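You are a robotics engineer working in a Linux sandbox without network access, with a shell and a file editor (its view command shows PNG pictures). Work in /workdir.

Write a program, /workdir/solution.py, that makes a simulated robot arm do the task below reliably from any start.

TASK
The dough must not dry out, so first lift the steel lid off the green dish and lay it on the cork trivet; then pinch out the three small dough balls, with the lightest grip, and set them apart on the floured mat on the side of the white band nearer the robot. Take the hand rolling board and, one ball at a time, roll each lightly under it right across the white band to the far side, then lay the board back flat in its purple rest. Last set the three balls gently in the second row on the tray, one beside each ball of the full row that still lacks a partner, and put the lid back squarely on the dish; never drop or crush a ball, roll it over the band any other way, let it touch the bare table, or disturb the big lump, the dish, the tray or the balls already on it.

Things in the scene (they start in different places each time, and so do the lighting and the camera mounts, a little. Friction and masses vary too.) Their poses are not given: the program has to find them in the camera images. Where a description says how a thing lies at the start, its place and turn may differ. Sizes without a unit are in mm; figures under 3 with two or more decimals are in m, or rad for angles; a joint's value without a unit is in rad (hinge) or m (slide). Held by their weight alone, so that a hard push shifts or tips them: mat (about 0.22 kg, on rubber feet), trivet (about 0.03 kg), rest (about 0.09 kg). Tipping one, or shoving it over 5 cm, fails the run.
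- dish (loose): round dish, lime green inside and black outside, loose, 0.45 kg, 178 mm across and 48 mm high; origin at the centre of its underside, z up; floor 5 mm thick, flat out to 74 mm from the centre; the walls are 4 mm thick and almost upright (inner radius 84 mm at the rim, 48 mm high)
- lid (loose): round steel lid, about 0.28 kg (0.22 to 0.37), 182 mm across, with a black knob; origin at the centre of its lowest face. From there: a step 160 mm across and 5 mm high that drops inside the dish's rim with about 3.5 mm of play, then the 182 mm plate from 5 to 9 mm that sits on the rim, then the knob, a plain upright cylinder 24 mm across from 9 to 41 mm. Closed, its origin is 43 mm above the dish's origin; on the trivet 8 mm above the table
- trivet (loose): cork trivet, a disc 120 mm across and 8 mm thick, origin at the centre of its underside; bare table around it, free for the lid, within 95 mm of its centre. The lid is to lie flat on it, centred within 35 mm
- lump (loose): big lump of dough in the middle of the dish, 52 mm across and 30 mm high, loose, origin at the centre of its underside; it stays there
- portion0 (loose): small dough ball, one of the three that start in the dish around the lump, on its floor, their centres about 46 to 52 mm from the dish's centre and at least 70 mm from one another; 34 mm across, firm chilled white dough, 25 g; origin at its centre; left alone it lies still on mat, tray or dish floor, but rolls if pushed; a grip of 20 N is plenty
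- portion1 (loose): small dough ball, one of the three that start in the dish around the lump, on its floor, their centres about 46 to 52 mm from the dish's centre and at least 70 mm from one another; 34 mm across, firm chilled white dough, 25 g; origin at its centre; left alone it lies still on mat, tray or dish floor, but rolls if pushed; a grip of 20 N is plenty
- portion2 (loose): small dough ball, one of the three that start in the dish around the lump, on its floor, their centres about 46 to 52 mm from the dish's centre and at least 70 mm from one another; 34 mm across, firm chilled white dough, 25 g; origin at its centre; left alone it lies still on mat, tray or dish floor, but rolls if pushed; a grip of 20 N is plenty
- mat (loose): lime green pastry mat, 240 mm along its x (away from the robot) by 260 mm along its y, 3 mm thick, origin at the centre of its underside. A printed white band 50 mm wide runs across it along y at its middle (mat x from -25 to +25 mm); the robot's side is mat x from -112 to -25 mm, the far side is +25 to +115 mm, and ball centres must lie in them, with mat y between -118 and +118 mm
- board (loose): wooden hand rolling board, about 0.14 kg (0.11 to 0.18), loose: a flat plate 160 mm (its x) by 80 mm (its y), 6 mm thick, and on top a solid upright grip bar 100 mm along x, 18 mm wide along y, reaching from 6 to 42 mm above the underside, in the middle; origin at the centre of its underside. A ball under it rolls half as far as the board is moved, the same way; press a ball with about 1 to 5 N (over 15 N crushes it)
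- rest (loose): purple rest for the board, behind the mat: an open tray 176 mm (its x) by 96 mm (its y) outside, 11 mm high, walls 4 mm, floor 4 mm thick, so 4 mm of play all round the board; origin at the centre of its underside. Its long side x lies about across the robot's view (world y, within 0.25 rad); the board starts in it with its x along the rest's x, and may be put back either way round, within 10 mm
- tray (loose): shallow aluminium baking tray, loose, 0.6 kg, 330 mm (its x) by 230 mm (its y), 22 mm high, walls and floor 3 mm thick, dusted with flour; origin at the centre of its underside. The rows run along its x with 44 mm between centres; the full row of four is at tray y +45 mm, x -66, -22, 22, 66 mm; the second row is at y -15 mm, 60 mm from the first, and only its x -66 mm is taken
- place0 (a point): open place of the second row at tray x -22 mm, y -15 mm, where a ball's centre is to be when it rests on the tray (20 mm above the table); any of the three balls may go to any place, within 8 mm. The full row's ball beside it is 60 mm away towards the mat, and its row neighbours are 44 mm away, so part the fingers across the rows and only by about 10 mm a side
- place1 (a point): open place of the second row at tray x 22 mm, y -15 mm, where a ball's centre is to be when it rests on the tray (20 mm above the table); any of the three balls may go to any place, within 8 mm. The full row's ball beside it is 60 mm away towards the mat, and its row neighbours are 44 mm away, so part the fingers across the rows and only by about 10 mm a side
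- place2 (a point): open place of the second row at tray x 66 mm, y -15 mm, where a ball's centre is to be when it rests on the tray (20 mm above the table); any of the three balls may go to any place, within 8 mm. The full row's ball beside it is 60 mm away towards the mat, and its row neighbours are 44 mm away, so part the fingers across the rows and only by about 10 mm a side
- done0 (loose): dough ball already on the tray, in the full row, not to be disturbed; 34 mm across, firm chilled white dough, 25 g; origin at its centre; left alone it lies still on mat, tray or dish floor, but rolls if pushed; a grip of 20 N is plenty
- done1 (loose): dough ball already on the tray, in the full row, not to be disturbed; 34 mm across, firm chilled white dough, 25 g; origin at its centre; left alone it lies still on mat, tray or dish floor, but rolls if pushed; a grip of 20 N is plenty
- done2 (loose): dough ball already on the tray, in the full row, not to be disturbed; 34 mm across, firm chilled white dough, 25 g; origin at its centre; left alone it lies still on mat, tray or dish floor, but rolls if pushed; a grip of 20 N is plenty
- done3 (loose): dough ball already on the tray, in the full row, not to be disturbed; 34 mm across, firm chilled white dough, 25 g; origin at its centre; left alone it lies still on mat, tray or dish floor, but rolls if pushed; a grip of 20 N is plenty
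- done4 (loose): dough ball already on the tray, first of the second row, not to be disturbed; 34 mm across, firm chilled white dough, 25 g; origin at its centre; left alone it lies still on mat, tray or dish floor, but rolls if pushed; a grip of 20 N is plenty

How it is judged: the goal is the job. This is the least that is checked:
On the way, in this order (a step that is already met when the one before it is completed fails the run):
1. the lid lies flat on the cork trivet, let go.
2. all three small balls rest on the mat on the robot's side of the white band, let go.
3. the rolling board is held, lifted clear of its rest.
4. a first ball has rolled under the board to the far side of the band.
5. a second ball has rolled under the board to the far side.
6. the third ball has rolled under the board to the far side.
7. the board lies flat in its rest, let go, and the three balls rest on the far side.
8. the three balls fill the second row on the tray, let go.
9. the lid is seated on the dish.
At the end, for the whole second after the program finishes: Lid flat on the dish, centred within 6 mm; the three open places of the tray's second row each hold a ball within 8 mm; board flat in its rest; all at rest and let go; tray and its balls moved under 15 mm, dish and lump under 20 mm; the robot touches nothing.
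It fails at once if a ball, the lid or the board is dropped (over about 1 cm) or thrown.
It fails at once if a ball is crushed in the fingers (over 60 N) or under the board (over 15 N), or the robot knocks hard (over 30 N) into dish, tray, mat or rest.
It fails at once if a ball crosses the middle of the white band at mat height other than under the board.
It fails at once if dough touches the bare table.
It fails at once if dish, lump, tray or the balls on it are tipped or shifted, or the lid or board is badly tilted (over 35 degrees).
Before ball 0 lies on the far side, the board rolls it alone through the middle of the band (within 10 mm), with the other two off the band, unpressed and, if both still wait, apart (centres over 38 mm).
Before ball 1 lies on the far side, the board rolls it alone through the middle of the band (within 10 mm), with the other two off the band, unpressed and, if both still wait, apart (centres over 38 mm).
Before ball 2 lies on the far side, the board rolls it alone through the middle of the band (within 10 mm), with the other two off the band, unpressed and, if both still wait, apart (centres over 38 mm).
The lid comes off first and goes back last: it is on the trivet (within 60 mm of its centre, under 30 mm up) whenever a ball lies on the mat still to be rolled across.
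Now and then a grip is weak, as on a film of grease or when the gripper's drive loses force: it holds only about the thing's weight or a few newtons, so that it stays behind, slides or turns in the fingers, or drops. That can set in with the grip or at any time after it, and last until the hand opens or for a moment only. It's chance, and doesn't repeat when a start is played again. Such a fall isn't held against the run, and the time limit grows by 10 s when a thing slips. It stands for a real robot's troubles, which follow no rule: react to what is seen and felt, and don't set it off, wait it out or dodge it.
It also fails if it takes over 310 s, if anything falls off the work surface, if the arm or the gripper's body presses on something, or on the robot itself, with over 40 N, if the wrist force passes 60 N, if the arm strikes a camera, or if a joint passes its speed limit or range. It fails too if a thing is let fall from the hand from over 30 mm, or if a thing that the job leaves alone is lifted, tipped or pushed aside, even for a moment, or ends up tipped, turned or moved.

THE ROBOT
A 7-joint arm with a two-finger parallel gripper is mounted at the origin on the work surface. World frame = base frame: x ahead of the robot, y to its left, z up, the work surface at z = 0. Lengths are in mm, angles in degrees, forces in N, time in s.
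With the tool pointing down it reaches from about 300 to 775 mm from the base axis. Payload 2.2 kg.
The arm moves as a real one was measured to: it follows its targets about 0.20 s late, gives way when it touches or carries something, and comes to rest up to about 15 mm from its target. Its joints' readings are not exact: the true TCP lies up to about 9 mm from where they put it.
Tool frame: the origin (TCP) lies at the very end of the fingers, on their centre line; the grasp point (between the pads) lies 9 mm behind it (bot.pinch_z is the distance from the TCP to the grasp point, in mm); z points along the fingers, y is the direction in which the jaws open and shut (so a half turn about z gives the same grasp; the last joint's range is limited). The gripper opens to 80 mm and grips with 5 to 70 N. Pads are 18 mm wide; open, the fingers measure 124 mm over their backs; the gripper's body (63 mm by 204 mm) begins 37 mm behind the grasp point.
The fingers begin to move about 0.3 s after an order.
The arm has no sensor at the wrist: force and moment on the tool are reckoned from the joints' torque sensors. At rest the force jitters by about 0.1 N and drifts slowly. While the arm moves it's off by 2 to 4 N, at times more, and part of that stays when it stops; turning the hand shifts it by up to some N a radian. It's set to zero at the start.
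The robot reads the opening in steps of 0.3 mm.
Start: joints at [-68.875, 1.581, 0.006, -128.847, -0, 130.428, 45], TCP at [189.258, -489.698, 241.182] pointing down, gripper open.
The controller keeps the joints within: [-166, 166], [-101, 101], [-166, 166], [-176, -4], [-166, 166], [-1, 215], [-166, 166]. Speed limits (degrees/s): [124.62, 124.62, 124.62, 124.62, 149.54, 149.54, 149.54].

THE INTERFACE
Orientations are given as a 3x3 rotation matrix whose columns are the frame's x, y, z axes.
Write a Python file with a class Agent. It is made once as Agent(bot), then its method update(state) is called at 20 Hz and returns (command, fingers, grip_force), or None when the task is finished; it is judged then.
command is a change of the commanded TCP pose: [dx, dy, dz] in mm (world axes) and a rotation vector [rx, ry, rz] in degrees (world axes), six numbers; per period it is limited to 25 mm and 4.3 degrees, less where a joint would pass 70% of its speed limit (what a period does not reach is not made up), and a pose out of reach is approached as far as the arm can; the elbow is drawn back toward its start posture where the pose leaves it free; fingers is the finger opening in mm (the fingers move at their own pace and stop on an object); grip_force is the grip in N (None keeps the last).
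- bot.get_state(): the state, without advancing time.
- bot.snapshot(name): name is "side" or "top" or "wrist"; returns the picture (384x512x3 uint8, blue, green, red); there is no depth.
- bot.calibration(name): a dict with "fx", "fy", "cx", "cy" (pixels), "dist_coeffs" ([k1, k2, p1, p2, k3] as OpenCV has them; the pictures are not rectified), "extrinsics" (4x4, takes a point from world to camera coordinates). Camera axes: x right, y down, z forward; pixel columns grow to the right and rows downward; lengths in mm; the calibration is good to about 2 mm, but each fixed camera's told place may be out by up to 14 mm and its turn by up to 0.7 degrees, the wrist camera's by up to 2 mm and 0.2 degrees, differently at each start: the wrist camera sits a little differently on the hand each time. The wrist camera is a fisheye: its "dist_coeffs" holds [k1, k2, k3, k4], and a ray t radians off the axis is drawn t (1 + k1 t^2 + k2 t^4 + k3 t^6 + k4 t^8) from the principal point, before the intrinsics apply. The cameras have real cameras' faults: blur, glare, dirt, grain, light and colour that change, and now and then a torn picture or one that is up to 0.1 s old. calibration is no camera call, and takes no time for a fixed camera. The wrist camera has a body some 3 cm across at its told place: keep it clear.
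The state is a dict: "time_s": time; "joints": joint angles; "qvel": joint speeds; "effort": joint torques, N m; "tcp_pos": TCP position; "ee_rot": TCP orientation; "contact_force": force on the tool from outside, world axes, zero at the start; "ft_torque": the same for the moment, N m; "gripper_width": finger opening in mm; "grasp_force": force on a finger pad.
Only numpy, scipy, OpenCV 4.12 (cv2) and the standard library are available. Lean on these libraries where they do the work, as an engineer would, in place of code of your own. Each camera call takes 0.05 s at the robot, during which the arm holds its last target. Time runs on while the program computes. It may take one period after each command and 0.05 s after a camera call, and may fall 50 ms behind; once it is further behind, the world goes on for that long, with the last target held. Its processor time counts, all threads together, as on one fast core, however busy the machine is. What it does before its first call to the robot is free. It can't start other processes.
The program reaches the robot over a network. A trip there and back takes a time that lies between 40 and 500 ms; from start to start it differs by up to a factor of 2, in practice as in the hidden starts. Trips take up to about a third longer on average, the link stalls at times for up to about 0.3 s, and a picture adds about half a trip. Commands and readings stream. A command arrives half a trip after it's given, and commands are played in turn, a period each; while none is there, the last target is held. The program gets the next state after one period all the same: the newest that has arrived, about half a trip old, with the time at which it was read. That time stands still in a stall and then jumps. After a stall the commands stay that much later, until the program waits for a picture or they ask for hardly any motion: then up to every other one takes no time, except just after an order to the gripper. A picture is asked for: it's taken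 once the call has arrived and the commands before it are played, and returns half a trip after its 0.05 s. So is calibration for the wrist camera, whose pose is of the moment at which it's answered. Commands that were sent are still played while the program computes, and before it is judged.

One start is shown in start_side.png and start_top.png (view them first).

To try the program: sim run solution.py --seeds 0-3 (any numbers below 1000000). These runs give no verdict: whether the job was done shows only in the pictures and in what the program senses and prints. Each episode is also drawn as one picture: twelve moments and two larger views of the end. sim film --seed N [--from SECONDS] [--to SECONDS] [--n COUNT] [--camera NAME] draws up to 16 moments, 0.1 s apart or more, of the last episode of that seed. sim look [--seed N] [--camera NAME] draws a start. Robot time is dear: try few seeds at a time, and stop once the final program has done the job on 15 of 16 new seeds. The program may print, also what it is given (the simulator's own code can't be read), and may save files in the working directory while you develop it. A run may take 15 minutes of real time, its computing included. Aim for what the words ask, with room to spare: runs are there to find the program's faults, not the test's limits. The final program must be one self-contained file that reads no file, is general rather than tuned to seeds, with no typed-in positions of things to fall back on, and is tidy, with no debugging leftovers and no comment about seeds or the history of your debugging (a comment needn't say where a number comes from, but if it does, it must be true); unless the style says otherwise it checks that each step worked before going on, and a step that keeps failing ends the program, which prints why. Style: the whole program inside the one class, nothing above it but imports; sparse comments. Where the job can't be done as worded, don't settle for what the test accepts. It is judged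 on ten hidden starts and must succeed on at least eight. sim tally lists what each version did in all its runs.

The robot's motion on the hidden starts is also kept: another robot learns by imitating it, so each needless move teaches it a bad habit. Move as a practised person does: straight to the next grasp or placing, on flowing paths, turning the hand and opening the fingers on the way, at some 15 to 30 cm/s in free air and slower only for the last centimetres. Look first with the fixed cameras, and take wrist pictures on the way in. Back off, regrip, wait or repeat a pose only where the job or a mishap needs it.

View /workdir/start_side.png

View /workdir/start_top.png

```bash
cd /workdir; ls -la; sim --help; sim run --help; sim look --help; sim film --help; nproc; python3 -V
```

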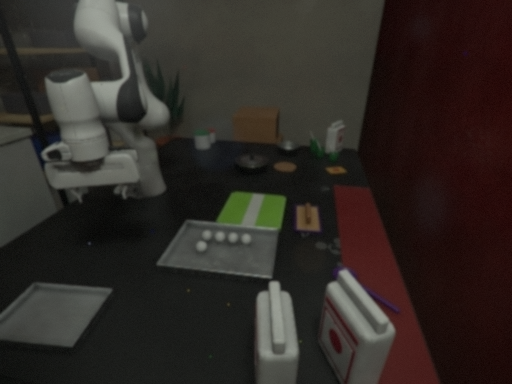

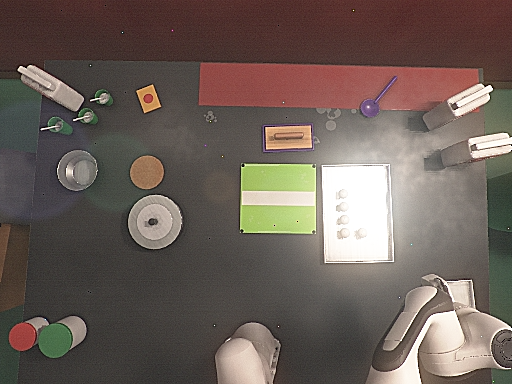

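```text
total 572
drwxr-xr-x  3 agent agent   4096 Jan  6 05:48 .
drwxr-xr-x 23 root  root    4096 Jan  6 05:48 ..
drwxr-xr-x  2 agent agent   4096 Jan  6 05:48 pics
-rw-r--r--  1 agent agent 239288 Jan  1  1970 start_side.png
-rw-r--r--  1 agent agent 330914 Jan  1  1970 start_top.png
usage: sim [-h] {run,look,film,tally} ...

positional arguments:
  {run,look,film,tally}

options:
  -h, --help            show this help message and exit
usage: sim run [-h] [--seeds SEEDS] [--film] program

positional arguments:
  program

options:
  -h, --help     show this help message and exit
  --seeds SEEDS
  --film
usage: sim look [-h] [--seed SEED] [--camera CAMERA]

options:
  -h, --help       show this help message and exit
  --seed SEED
  --camera CAMERA
usage: sim film [-h] [--seed SEED] [--from START] [--to STOP] [--n N]
                [--camera CAMERA]

options:
  -h, --help       show this help message and exit
  --seed SEED
  --from START
  --to STOP
  --n N
  --camera CAMERA
4
Python 3.13.15
```

```bash
cd /workdir; for s in 0 1 2 3; do sim look --seed $s; done; sim look --seed 0 --camera wrist;  sim look --seed 0 --camera top; ls -la pics; sim tally; python3 -c "import cv2,scipy,numpy;print(cv2.__version__,scipy.__version__,numpy.__version__)"; pip list 2>/dev/null
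```

```text
picture: /workdir/pics/look_1.png
picture: /workdir/pics/look_2.png
picture: /workdir/pics/look_3.png
picture: /workdir/pics/look_4.png
picture: /workdir/pics/look_5.png
picture: /workdir/pics/look_6.png
total 1564
drwxr-xr-x 2 agent agent   4096 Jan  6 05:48 .
drwxr-xr-x 3 agent agent   4096 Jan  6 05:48 ..
-rw-r--r-- 1 agent agent 246071 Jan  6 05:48 look_1.png
-rw-r--r-- 1 agent agent 242000 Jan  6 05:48 look_2.png
-rw-r--r-- 1 agent agent 249913 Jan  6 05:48 look_3.png
-rw-r--r-- 1 agent agent 243153 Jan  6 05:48 look_4.png
-rw-r--r-- 1 agent agent 310033 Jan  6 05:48 look_5.png
-rw-r--r-- 1 agent agent 285343 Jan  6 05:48 look_6.png
no runs yet
4.12.0 1.16.1 2.3.5
```

```bash
cd /workdir; python3 -c "
import cv2,numpy as np
ims=[cv2.imread(f'pics/look_{i}.png') for i in range(1,7)]
print([i.shape for i in ims])
cv2.imwrite('m.png',np.vstack([np.hstack(ims[:3]),np.hstack(ims[3:])]))"
```

View /workdir/m.png

```text
[(384, 512, 3), (384, 512, 3), (384, 512, 3), (384, 512, 3), (384, 512, 3), (384, 512, 3)]
```

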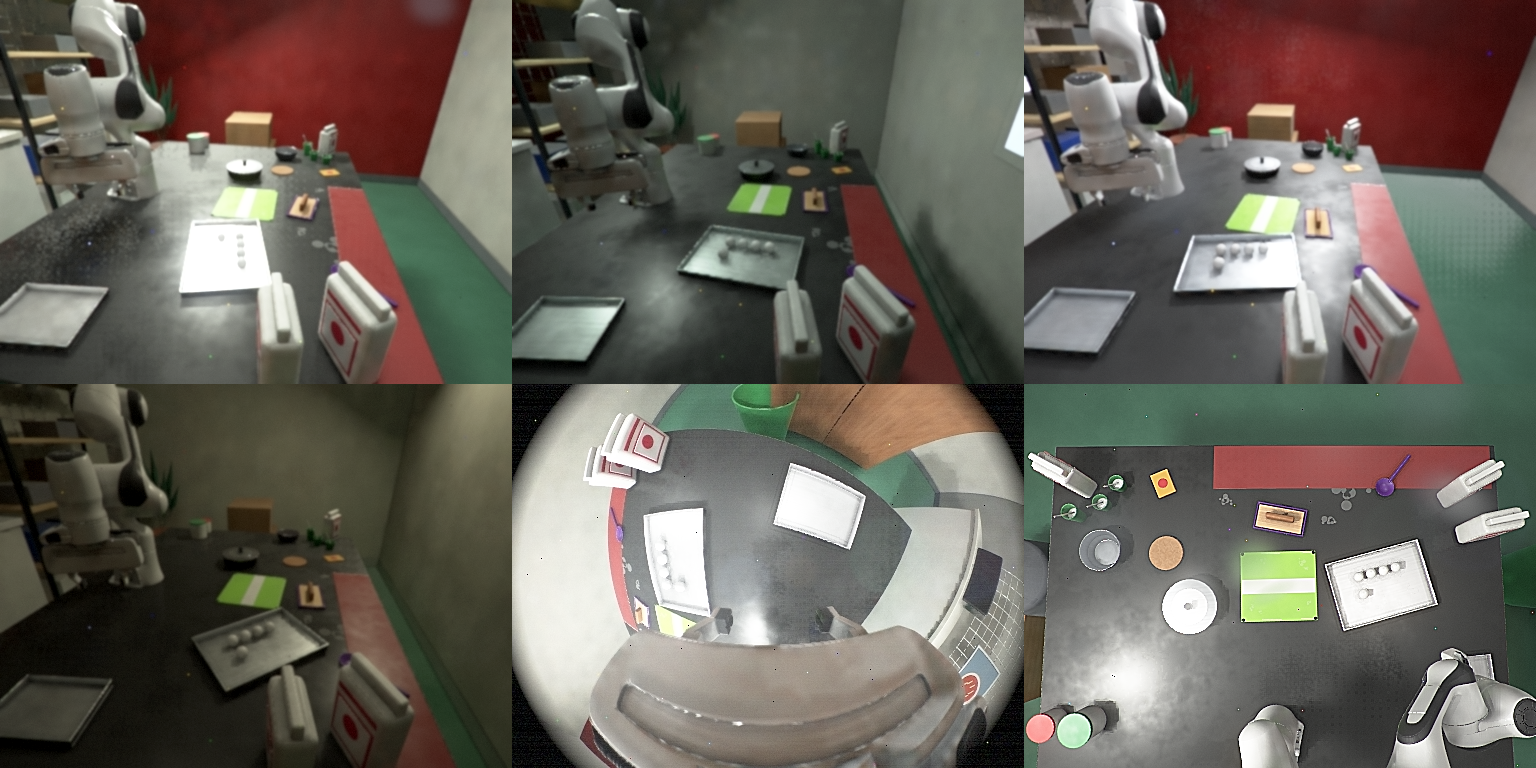

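```bash
cd /workdir; mkdir -p d; time for s in $(seq 0 23); do p=$(sim look --seed $s --camera top | awk '{print $2}'); cp $p d/looktop_$s.png; done; python3 -c "
import cv2,numpy as np
for k in range(2):
  ims=[cv2.imread(f'd/looktop_{i}.png') for i in range(12*k,12*k+12)]
  cv2.imwrite(f'm{k}.png',np.vstack([np.hstack(ims[j*4:j*4+4]) for j in range(3)]))"
```

View /workdir/m0.png

View /workdir/m1.png

```text

real	1m28.606s
user	0m0.781s
sys	0m0.212s
```

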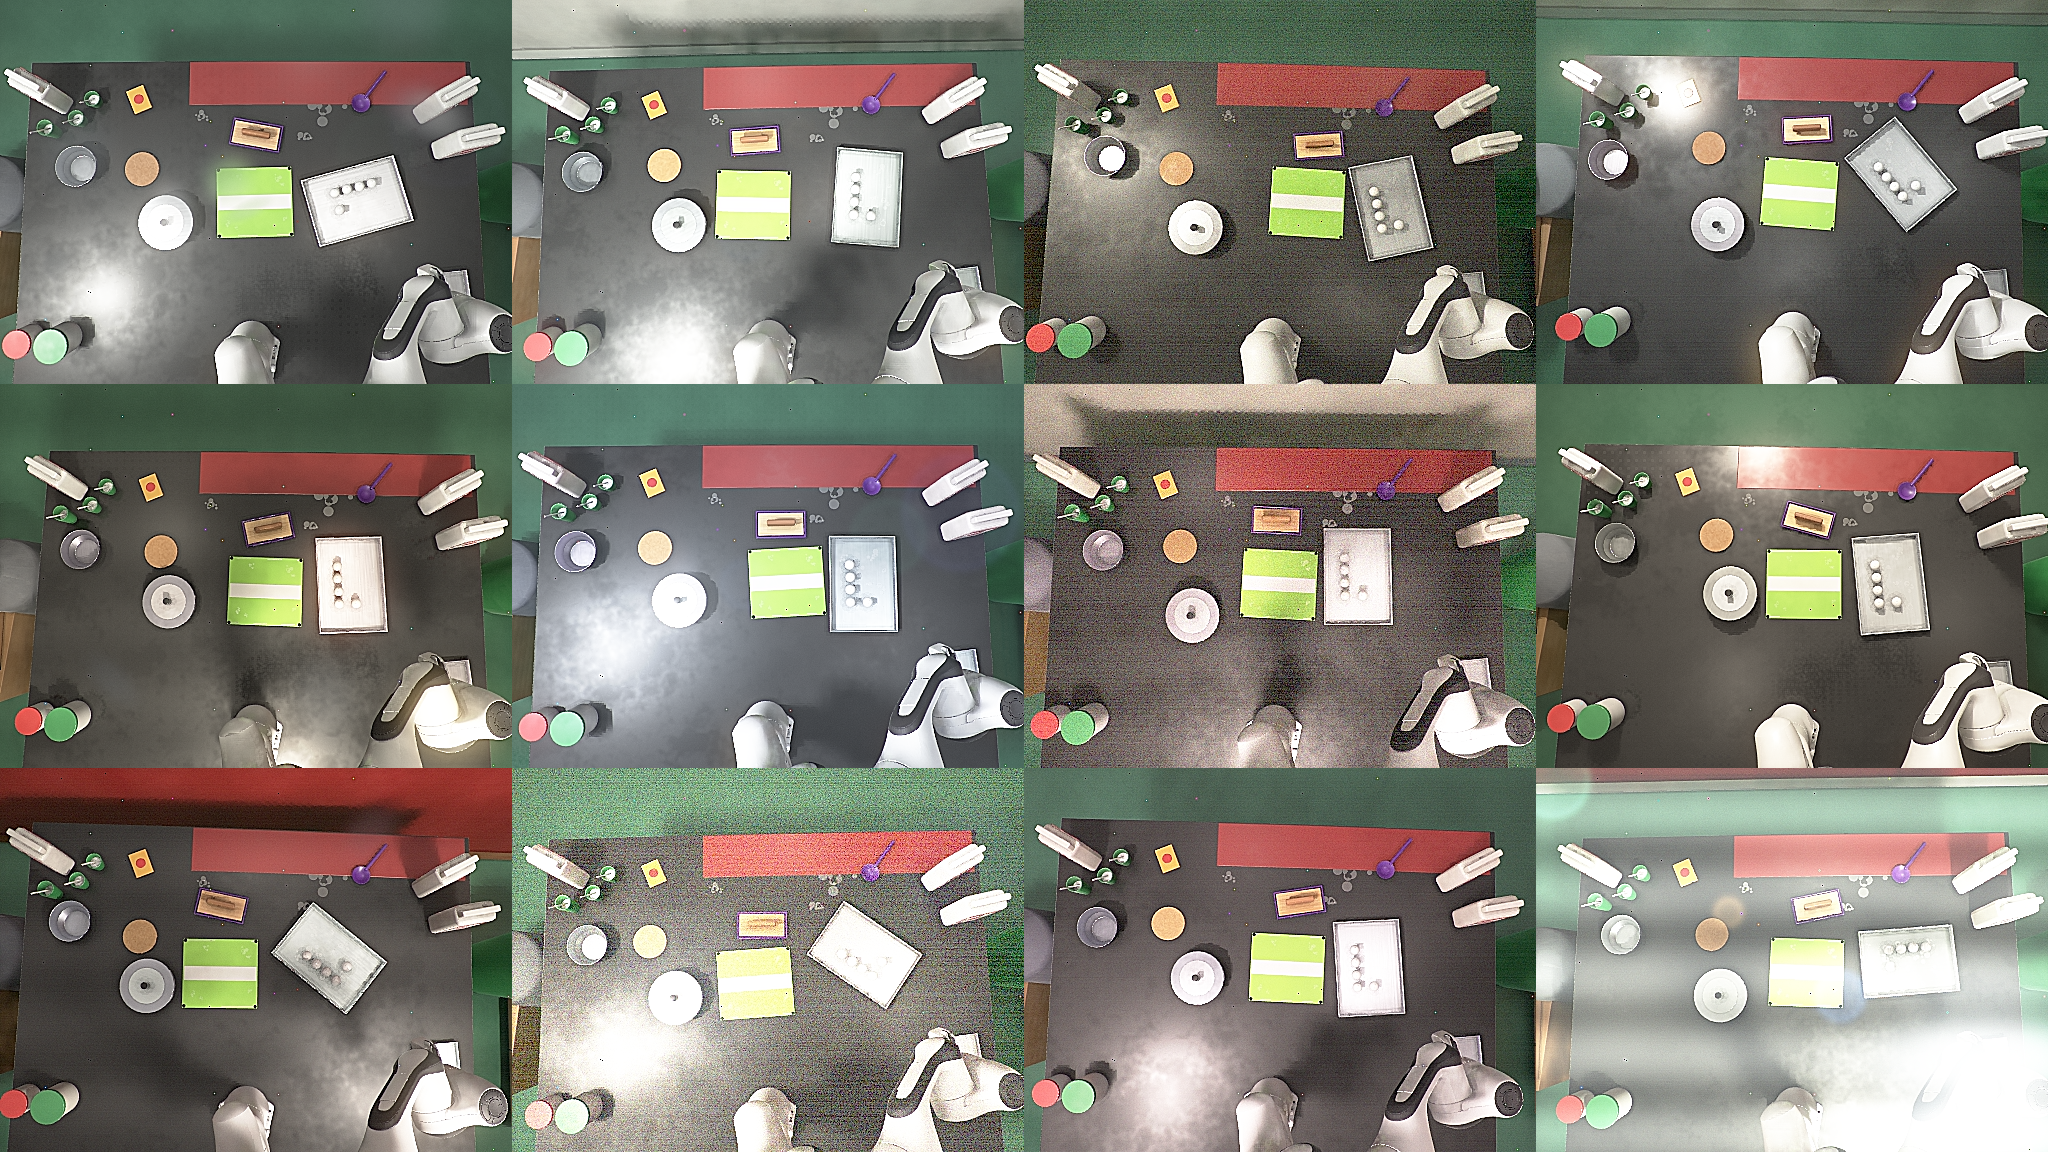

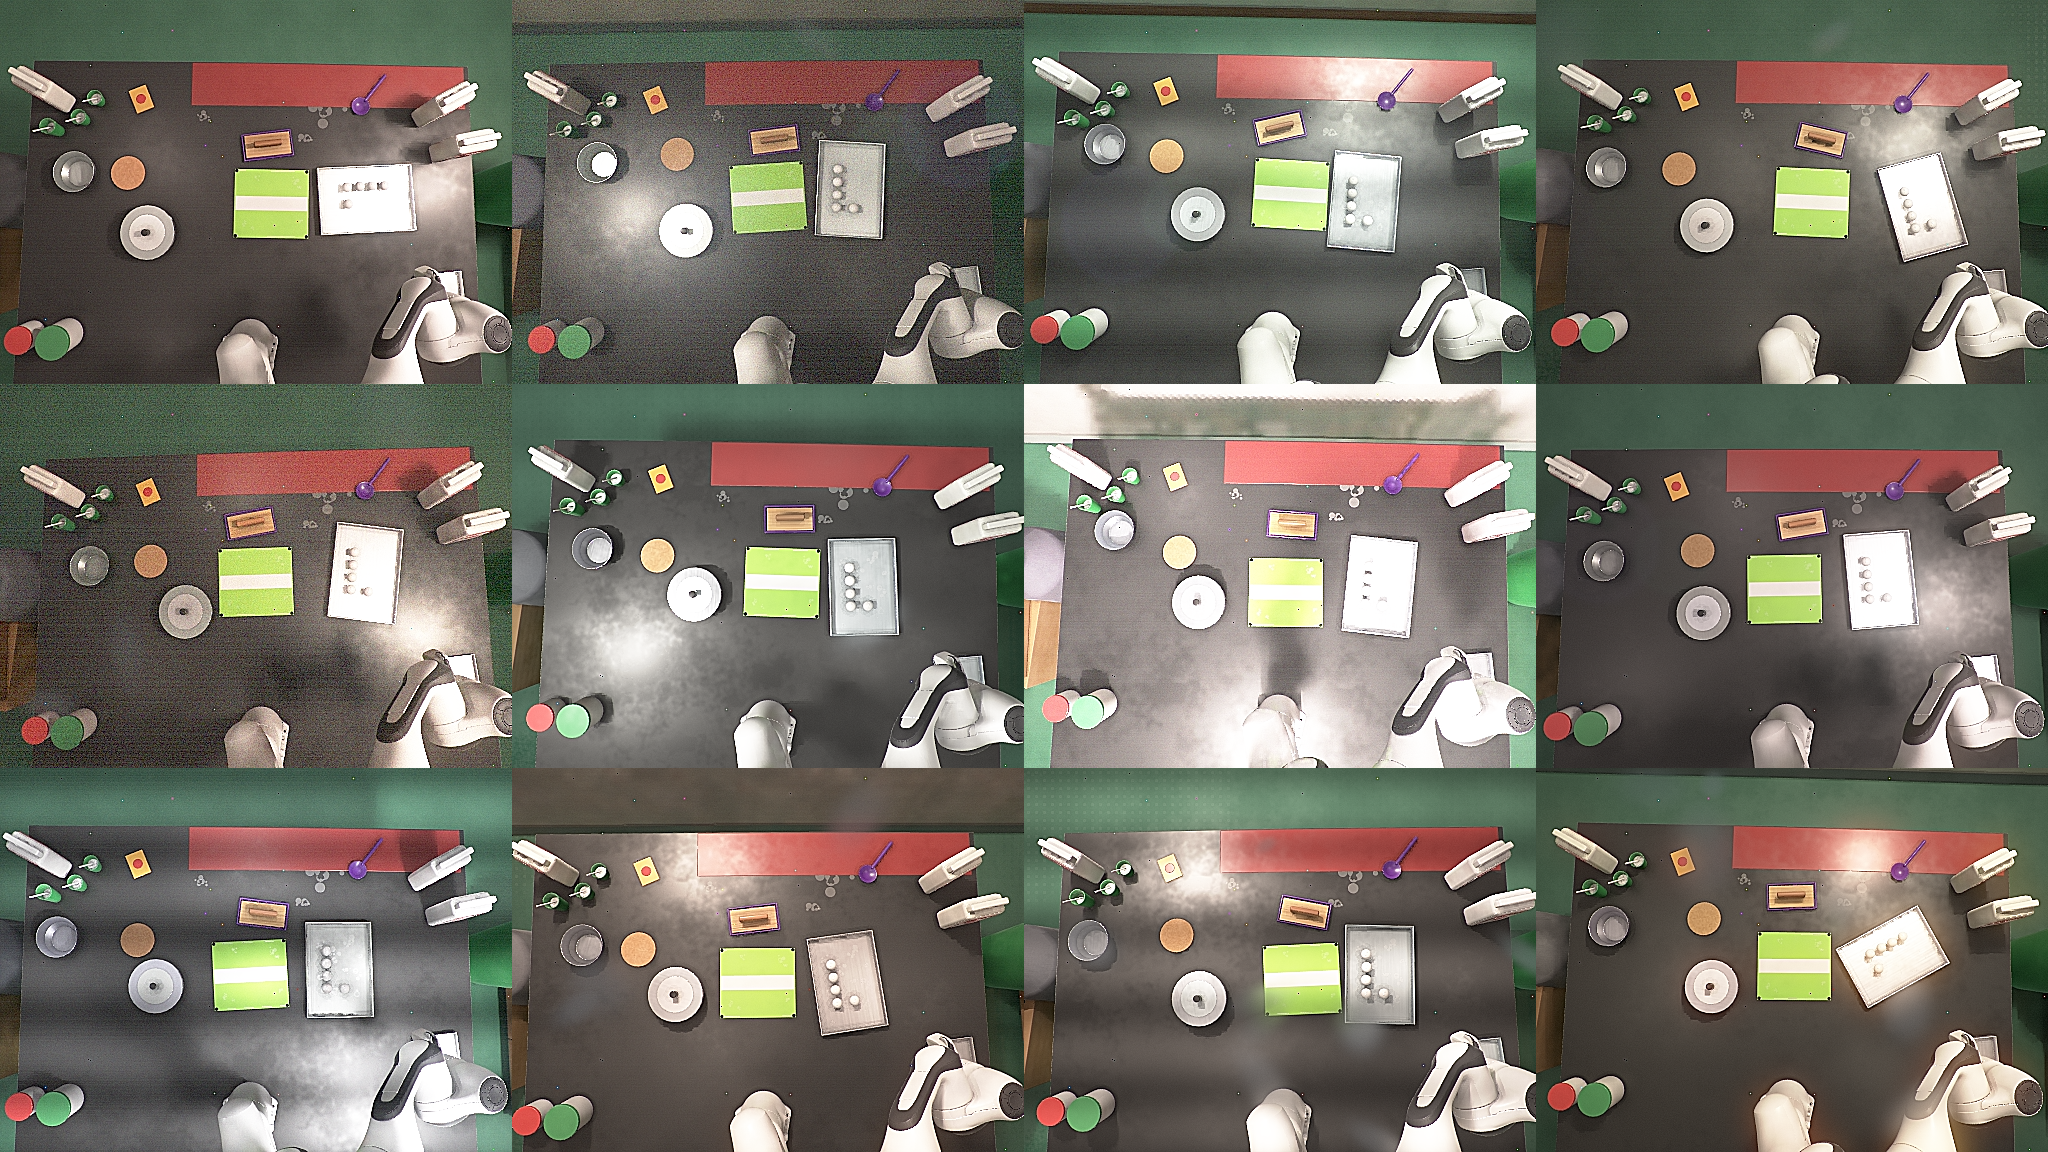

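```bash
cd /workdir; cat > probe0.py <<'E'
import numpy as np, cv2, pickle, time, os
class Agent:
    def __init__(s,bot):
        s.bot=bot; s.g=s.run(); s.log=[]
    def update(s,st):
        s.st=st; s.log.append(st)
        return next(s.g,None)
    def run(s):
        b=s.bot
        np.set_printoptions(precision=3,suppress=True)
        print(s.st, b.pinch_z, [a for a in dir(b) if a[0]!='_'])
        D={'st':s.st}
        for n in ['top','side','wrist']:
            t0=b.get_state()['time_s']
            D['cal'+n]=b.calibration(n); t1=b.get_state()['time_s']; D[n]=[b.snapshot(n) for _ in range(3 if n=='top' else 1)]
            print(n,D['cal'+n],t0,t1,b.get_state()['time_s'])
        pickle.dump(D,open('d/p0_%d.pkl'%(int(time.time()*1000)%10**8),'wb'))
        for i in range(50):
            yield ([10,10,0,0,0,0] if i<15 else [0]*6), (80 if i<5 else 40), 20
            print(round(s.st['time_s'],2),s.st['tcp_pos'],s.st['contact_force'],s.st['gripper_width'])
E
sim run probe0.py --seeds 0
```

```text
seed 0: ran (4.6 s)
  peaks (forces smoothed over 0.04 s; joint_speed as a share of its limit): {'wrist_N': 2.15, 'joint_speed': 0.22}
  printed:
    {'time_s': 0.0, 'joints': array([ -68.875,    1.763,    0.006, -128.842,   -0.   ,  130.424,
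             45.   ]), 'qvel': array([-0.06 , -0.067, -0.062, -0.039,  0.031,  0.099,  0.007]), 'effort': array([ -0.004, -29.623,   0.037,  21.126,   0.471,   2.357,   0.024]), 'tcp_pos': array([ 189.16 , -489.441,  239.546]), 'ee_rot': array([[ 0.36 , -0.933, -0.001],
           [-0.933, -0.36 ,  0.003],
           [-0.003, -0.   , -1.   ]]), 'contact_force': array([0., 0., 0.]), 'ft_torque': array([-0.003, -0.002, -0.005]), 'grasp_force': 0.0, 'gripper_width': 80.54899999999999} 8.8 ['PlanningError', 'calibration', 'get_state', 'pinch_z', 'snapshot']
    top {'fx': 345.69066666666663, 'fy': 345.25333333333333, 'cx': 259.22266666666667, 'cy': 191.72933333333333, 'dist_coeffs': array([-0.056,  0.064,  0.001,  0.001, -0.021]), 'extrinsics': array([[  -0.013,   -1.   ,    0.001,  -21.072],
           [  -0.996,    0.013,   -0.088,  512.772],
           [   0.088,   -0.003,   -0.996, 1156.014],
           [   0.   ,    0.   ,    0.   ,    1.   ]])} 0.0 0.0 0.3917
    side {'fx': 280.064, 'fy': 280.064, 'cx': 254.54000000000002, 'cy': 192.076, 'dist_coeffs': array([0., 0., 0., 0., 0.]), 'extrinsics': array([[   0.986,    0.167,    0.004, -493.688],
           [   0.076,   -0.425,   -0.902,    2.778],
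           [  -0.149,    0.89 ,   -0.431, 1261.949],
           [   0.   ,    0.   ,    0.   ,    1.   ]])} 0.3917 0.3917 0.5333
    wrist {'fx': 122.0, 'fy': 121.75999999999999, 'cx': 256.3, 'cy': 189.62, 'dist_coeffs': array([ 0.101, -0.018,  0.   ,  0.   ]), 'extrinsics': array([[ -0.933,  -0.36 ,  -0.   ,   4.959],
           [ -0.339,   0.879,   0.335, 452.347],
           [ -0.12 ,   0.312,  -0.942, 512.325],
           [  0.   ,   0.   ,   0.   ,   1.   ]])} 0.5333 0.6 0.7417
    0.79 [ 189.159 -489.443  239.546] [ 0.112 -0.056 -0.074] 80.54899999999999
    0.84 [ 189.158 -489.442  239.546] [ 0.092 -0.127 -0.12 ] 80.54899999999999
    0.89 [ 189.24  -489.403  239.536] [-0.371 -0.411  0.007] 80.54899999999999
    0.94 [ 190.242 -488.735  239.259] [-1.442 -1.555  0.415] 80.54899999999999
    0.99 [ 193.486 -486.439  238.339] [-1.516 -1.363  0.195] 80.54899999999999
    1.04 [ 199.52  -481.964  236.942] [-2.106 -1.374  0.254] 80.54899999999999
    1.09 [ 208.173 -475.344  235.468] [-1.947 -1.703 -0.341] 80.54899999999999
    1.14 [ 218.815 -466.942  234.251] [-1.328 -1.048 -1.148] 80.29
    1.19 [ 230.625 -457.244  233.459] [-0.849 -0.409 -0.723] 80.031
    1.24 [ 242.863 -446.763  233.133] [-0.652 -0.742 -0.686] 80.031
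    1.29 [ 254.934 -435.888  233.186] [-1.092 -1.233  0.482] 80.031
    1.33 [ 264.602 -426.727  233.436] [-1.13  -0.389  0.14 ] 80.031
    1.39 [ 277.371 -413.976  233.959] [-0.692  0.484 -1.558] 78.477
    1.44 [ 287.65  -403.229  234.464] [-0.269  0.27  -0.426] 74.592
    1.49 [ 297.494 -392.649  234.946] [-0.428 -0.137 -0.743] 69.93
    1.54 [ 307.086 -382.202  235.368] [-1.234 -0.377 -0.347] 65.009
    1.59 [ 316.549 -371.849  235.706] [-1.112  0.335 -0.308] 60.088
    1.64 [ 325.872 -361.66   235.973] [ 0.948  0.292 -0.332] 55.167
    1.69 [ 334.002 -352.569  236.187] [ 0.355  1.535 -1.176] 50.246
    1.74 [ 339.757 -345.739  236.367] [ 1.423  1.808 -1.177] 45.066
    1.78 [ 342.575 -342.061  236.491] [ 0.674  1.731 -1.355] 42.217000000000006
    1.84 [ 344.067 -339.613  236.602] [ 0.515  0.812 -1.243] 40.663
    1.89 [ 343.891 -339.275  236.615] [ 0.493  0.54  -1.257] 40.145
    1.94 [ 343.121 -339.788  236.565] [ 0.654  0.626 -1.347] 40.145
    1.99 [ 342.141 -340.665  236.473] [ 0.916  0.999 -1.485] 40.145
    2.04 [ 341.157 -341.571  236.409] [ 0.732  1.25  -1.71 ] 39.885999999999996
    2.09 [ 340.323 -342.355  236.38 ] [ 0.615  1.148 -1.894] 39.885999999999996
    2.14 [ 339.711 -342.942  236.373] [ 0.653  1.4   -2.029] 39.885999999999996
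    2.19 [ 339.345 -343.301  236.383] [ 0.603  1.363 -2.051] 39.885999999999996
    2.24 [ 339.197 -343.449  236.395] [ 0.464  1.511 -1.925] 39.885999999999996
    2.28 [ 339.197 -343.451  236.407] [ 0.457  1.512 -2.012] 39.885999999999996
    2.34 [ 339.309 -343.344  236.423] [ 0.611  1.571 -2.082] 39.885999999999996
    2.39 [ 339.442 -343.208  236.433] [ 0.462  1.455 -2.347] 39.885999999999996
    2.44 [ 339.575 -343.07   236.441] [ 0.316  1.492 -2.144] 39.885999999999996
    2.49 [ 339.679 -342.962  236.446] [ 0.344  1.259 -2.258] 39.885999999999996
    2.54 [ 339.748 -342.885  236.452] [ 0.295  1.25  -2.21 ] 39.885999999999996
    2.59 [ 339.787 -342.838  236.457] [ 0.41   1.317 -2.187] 39.885999999999996
    2.64 [ 339.805 -342.81   236.46 ] [ 0.462  1.291 -2.27 ] 39.885999999999996
    2.69 [ 339.809 -342.803  236.467] [ 0.446  1.266 -2.139] 39.885999999999996
    2.73 [ 339.806 -342.8    236.473] [ 0.362  1.244 -2.197] 39.885999999999996
    2.79 [ 339.797 -342.796  236.475] [ 0.434  1.312 -2.148] 39.885999999999996
    2.84 [ 339.8   -342.791  236.483] [ 0.508  1.167 -2.237] 39.885999999999996
    2.88 [ 339.804 -342.785  236.491] [ 0.419  1.151 -2.169] 39.885999999999996
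    2.94 [ 339.81  -342.771  236.496] [ 0.578  1.234 -2.147] 39.885999999999996
    2.99 [ 339.821 -342.754  236.501] [ 0.419  1.234 -2.205] 39.885999999999996
    3.04 [ 339.834 -342.736  236.505] [ 0.476  1.249 -2.227] 39.885999999999996
    3.09 [ 339.844 -342.718  236.505] [ 0.579  1.313 -2.247] 39.885999999999996
    3.14 [ 339.859 -342.7    236.511] [ 0.633  1.132 -2.244] 39.885999999999996
    3.19 [ 339.873 -342.683  236.516] [ 0.628  1.062 -2.328] 39.885999999999996
    3.24 [ 339.883 -342.666  236.518] [ 0.503  1.178 -2.218] 39.885999999999996
seed 0 drawn, picture: /workdir/pics/film_1_0.png
1 run
```

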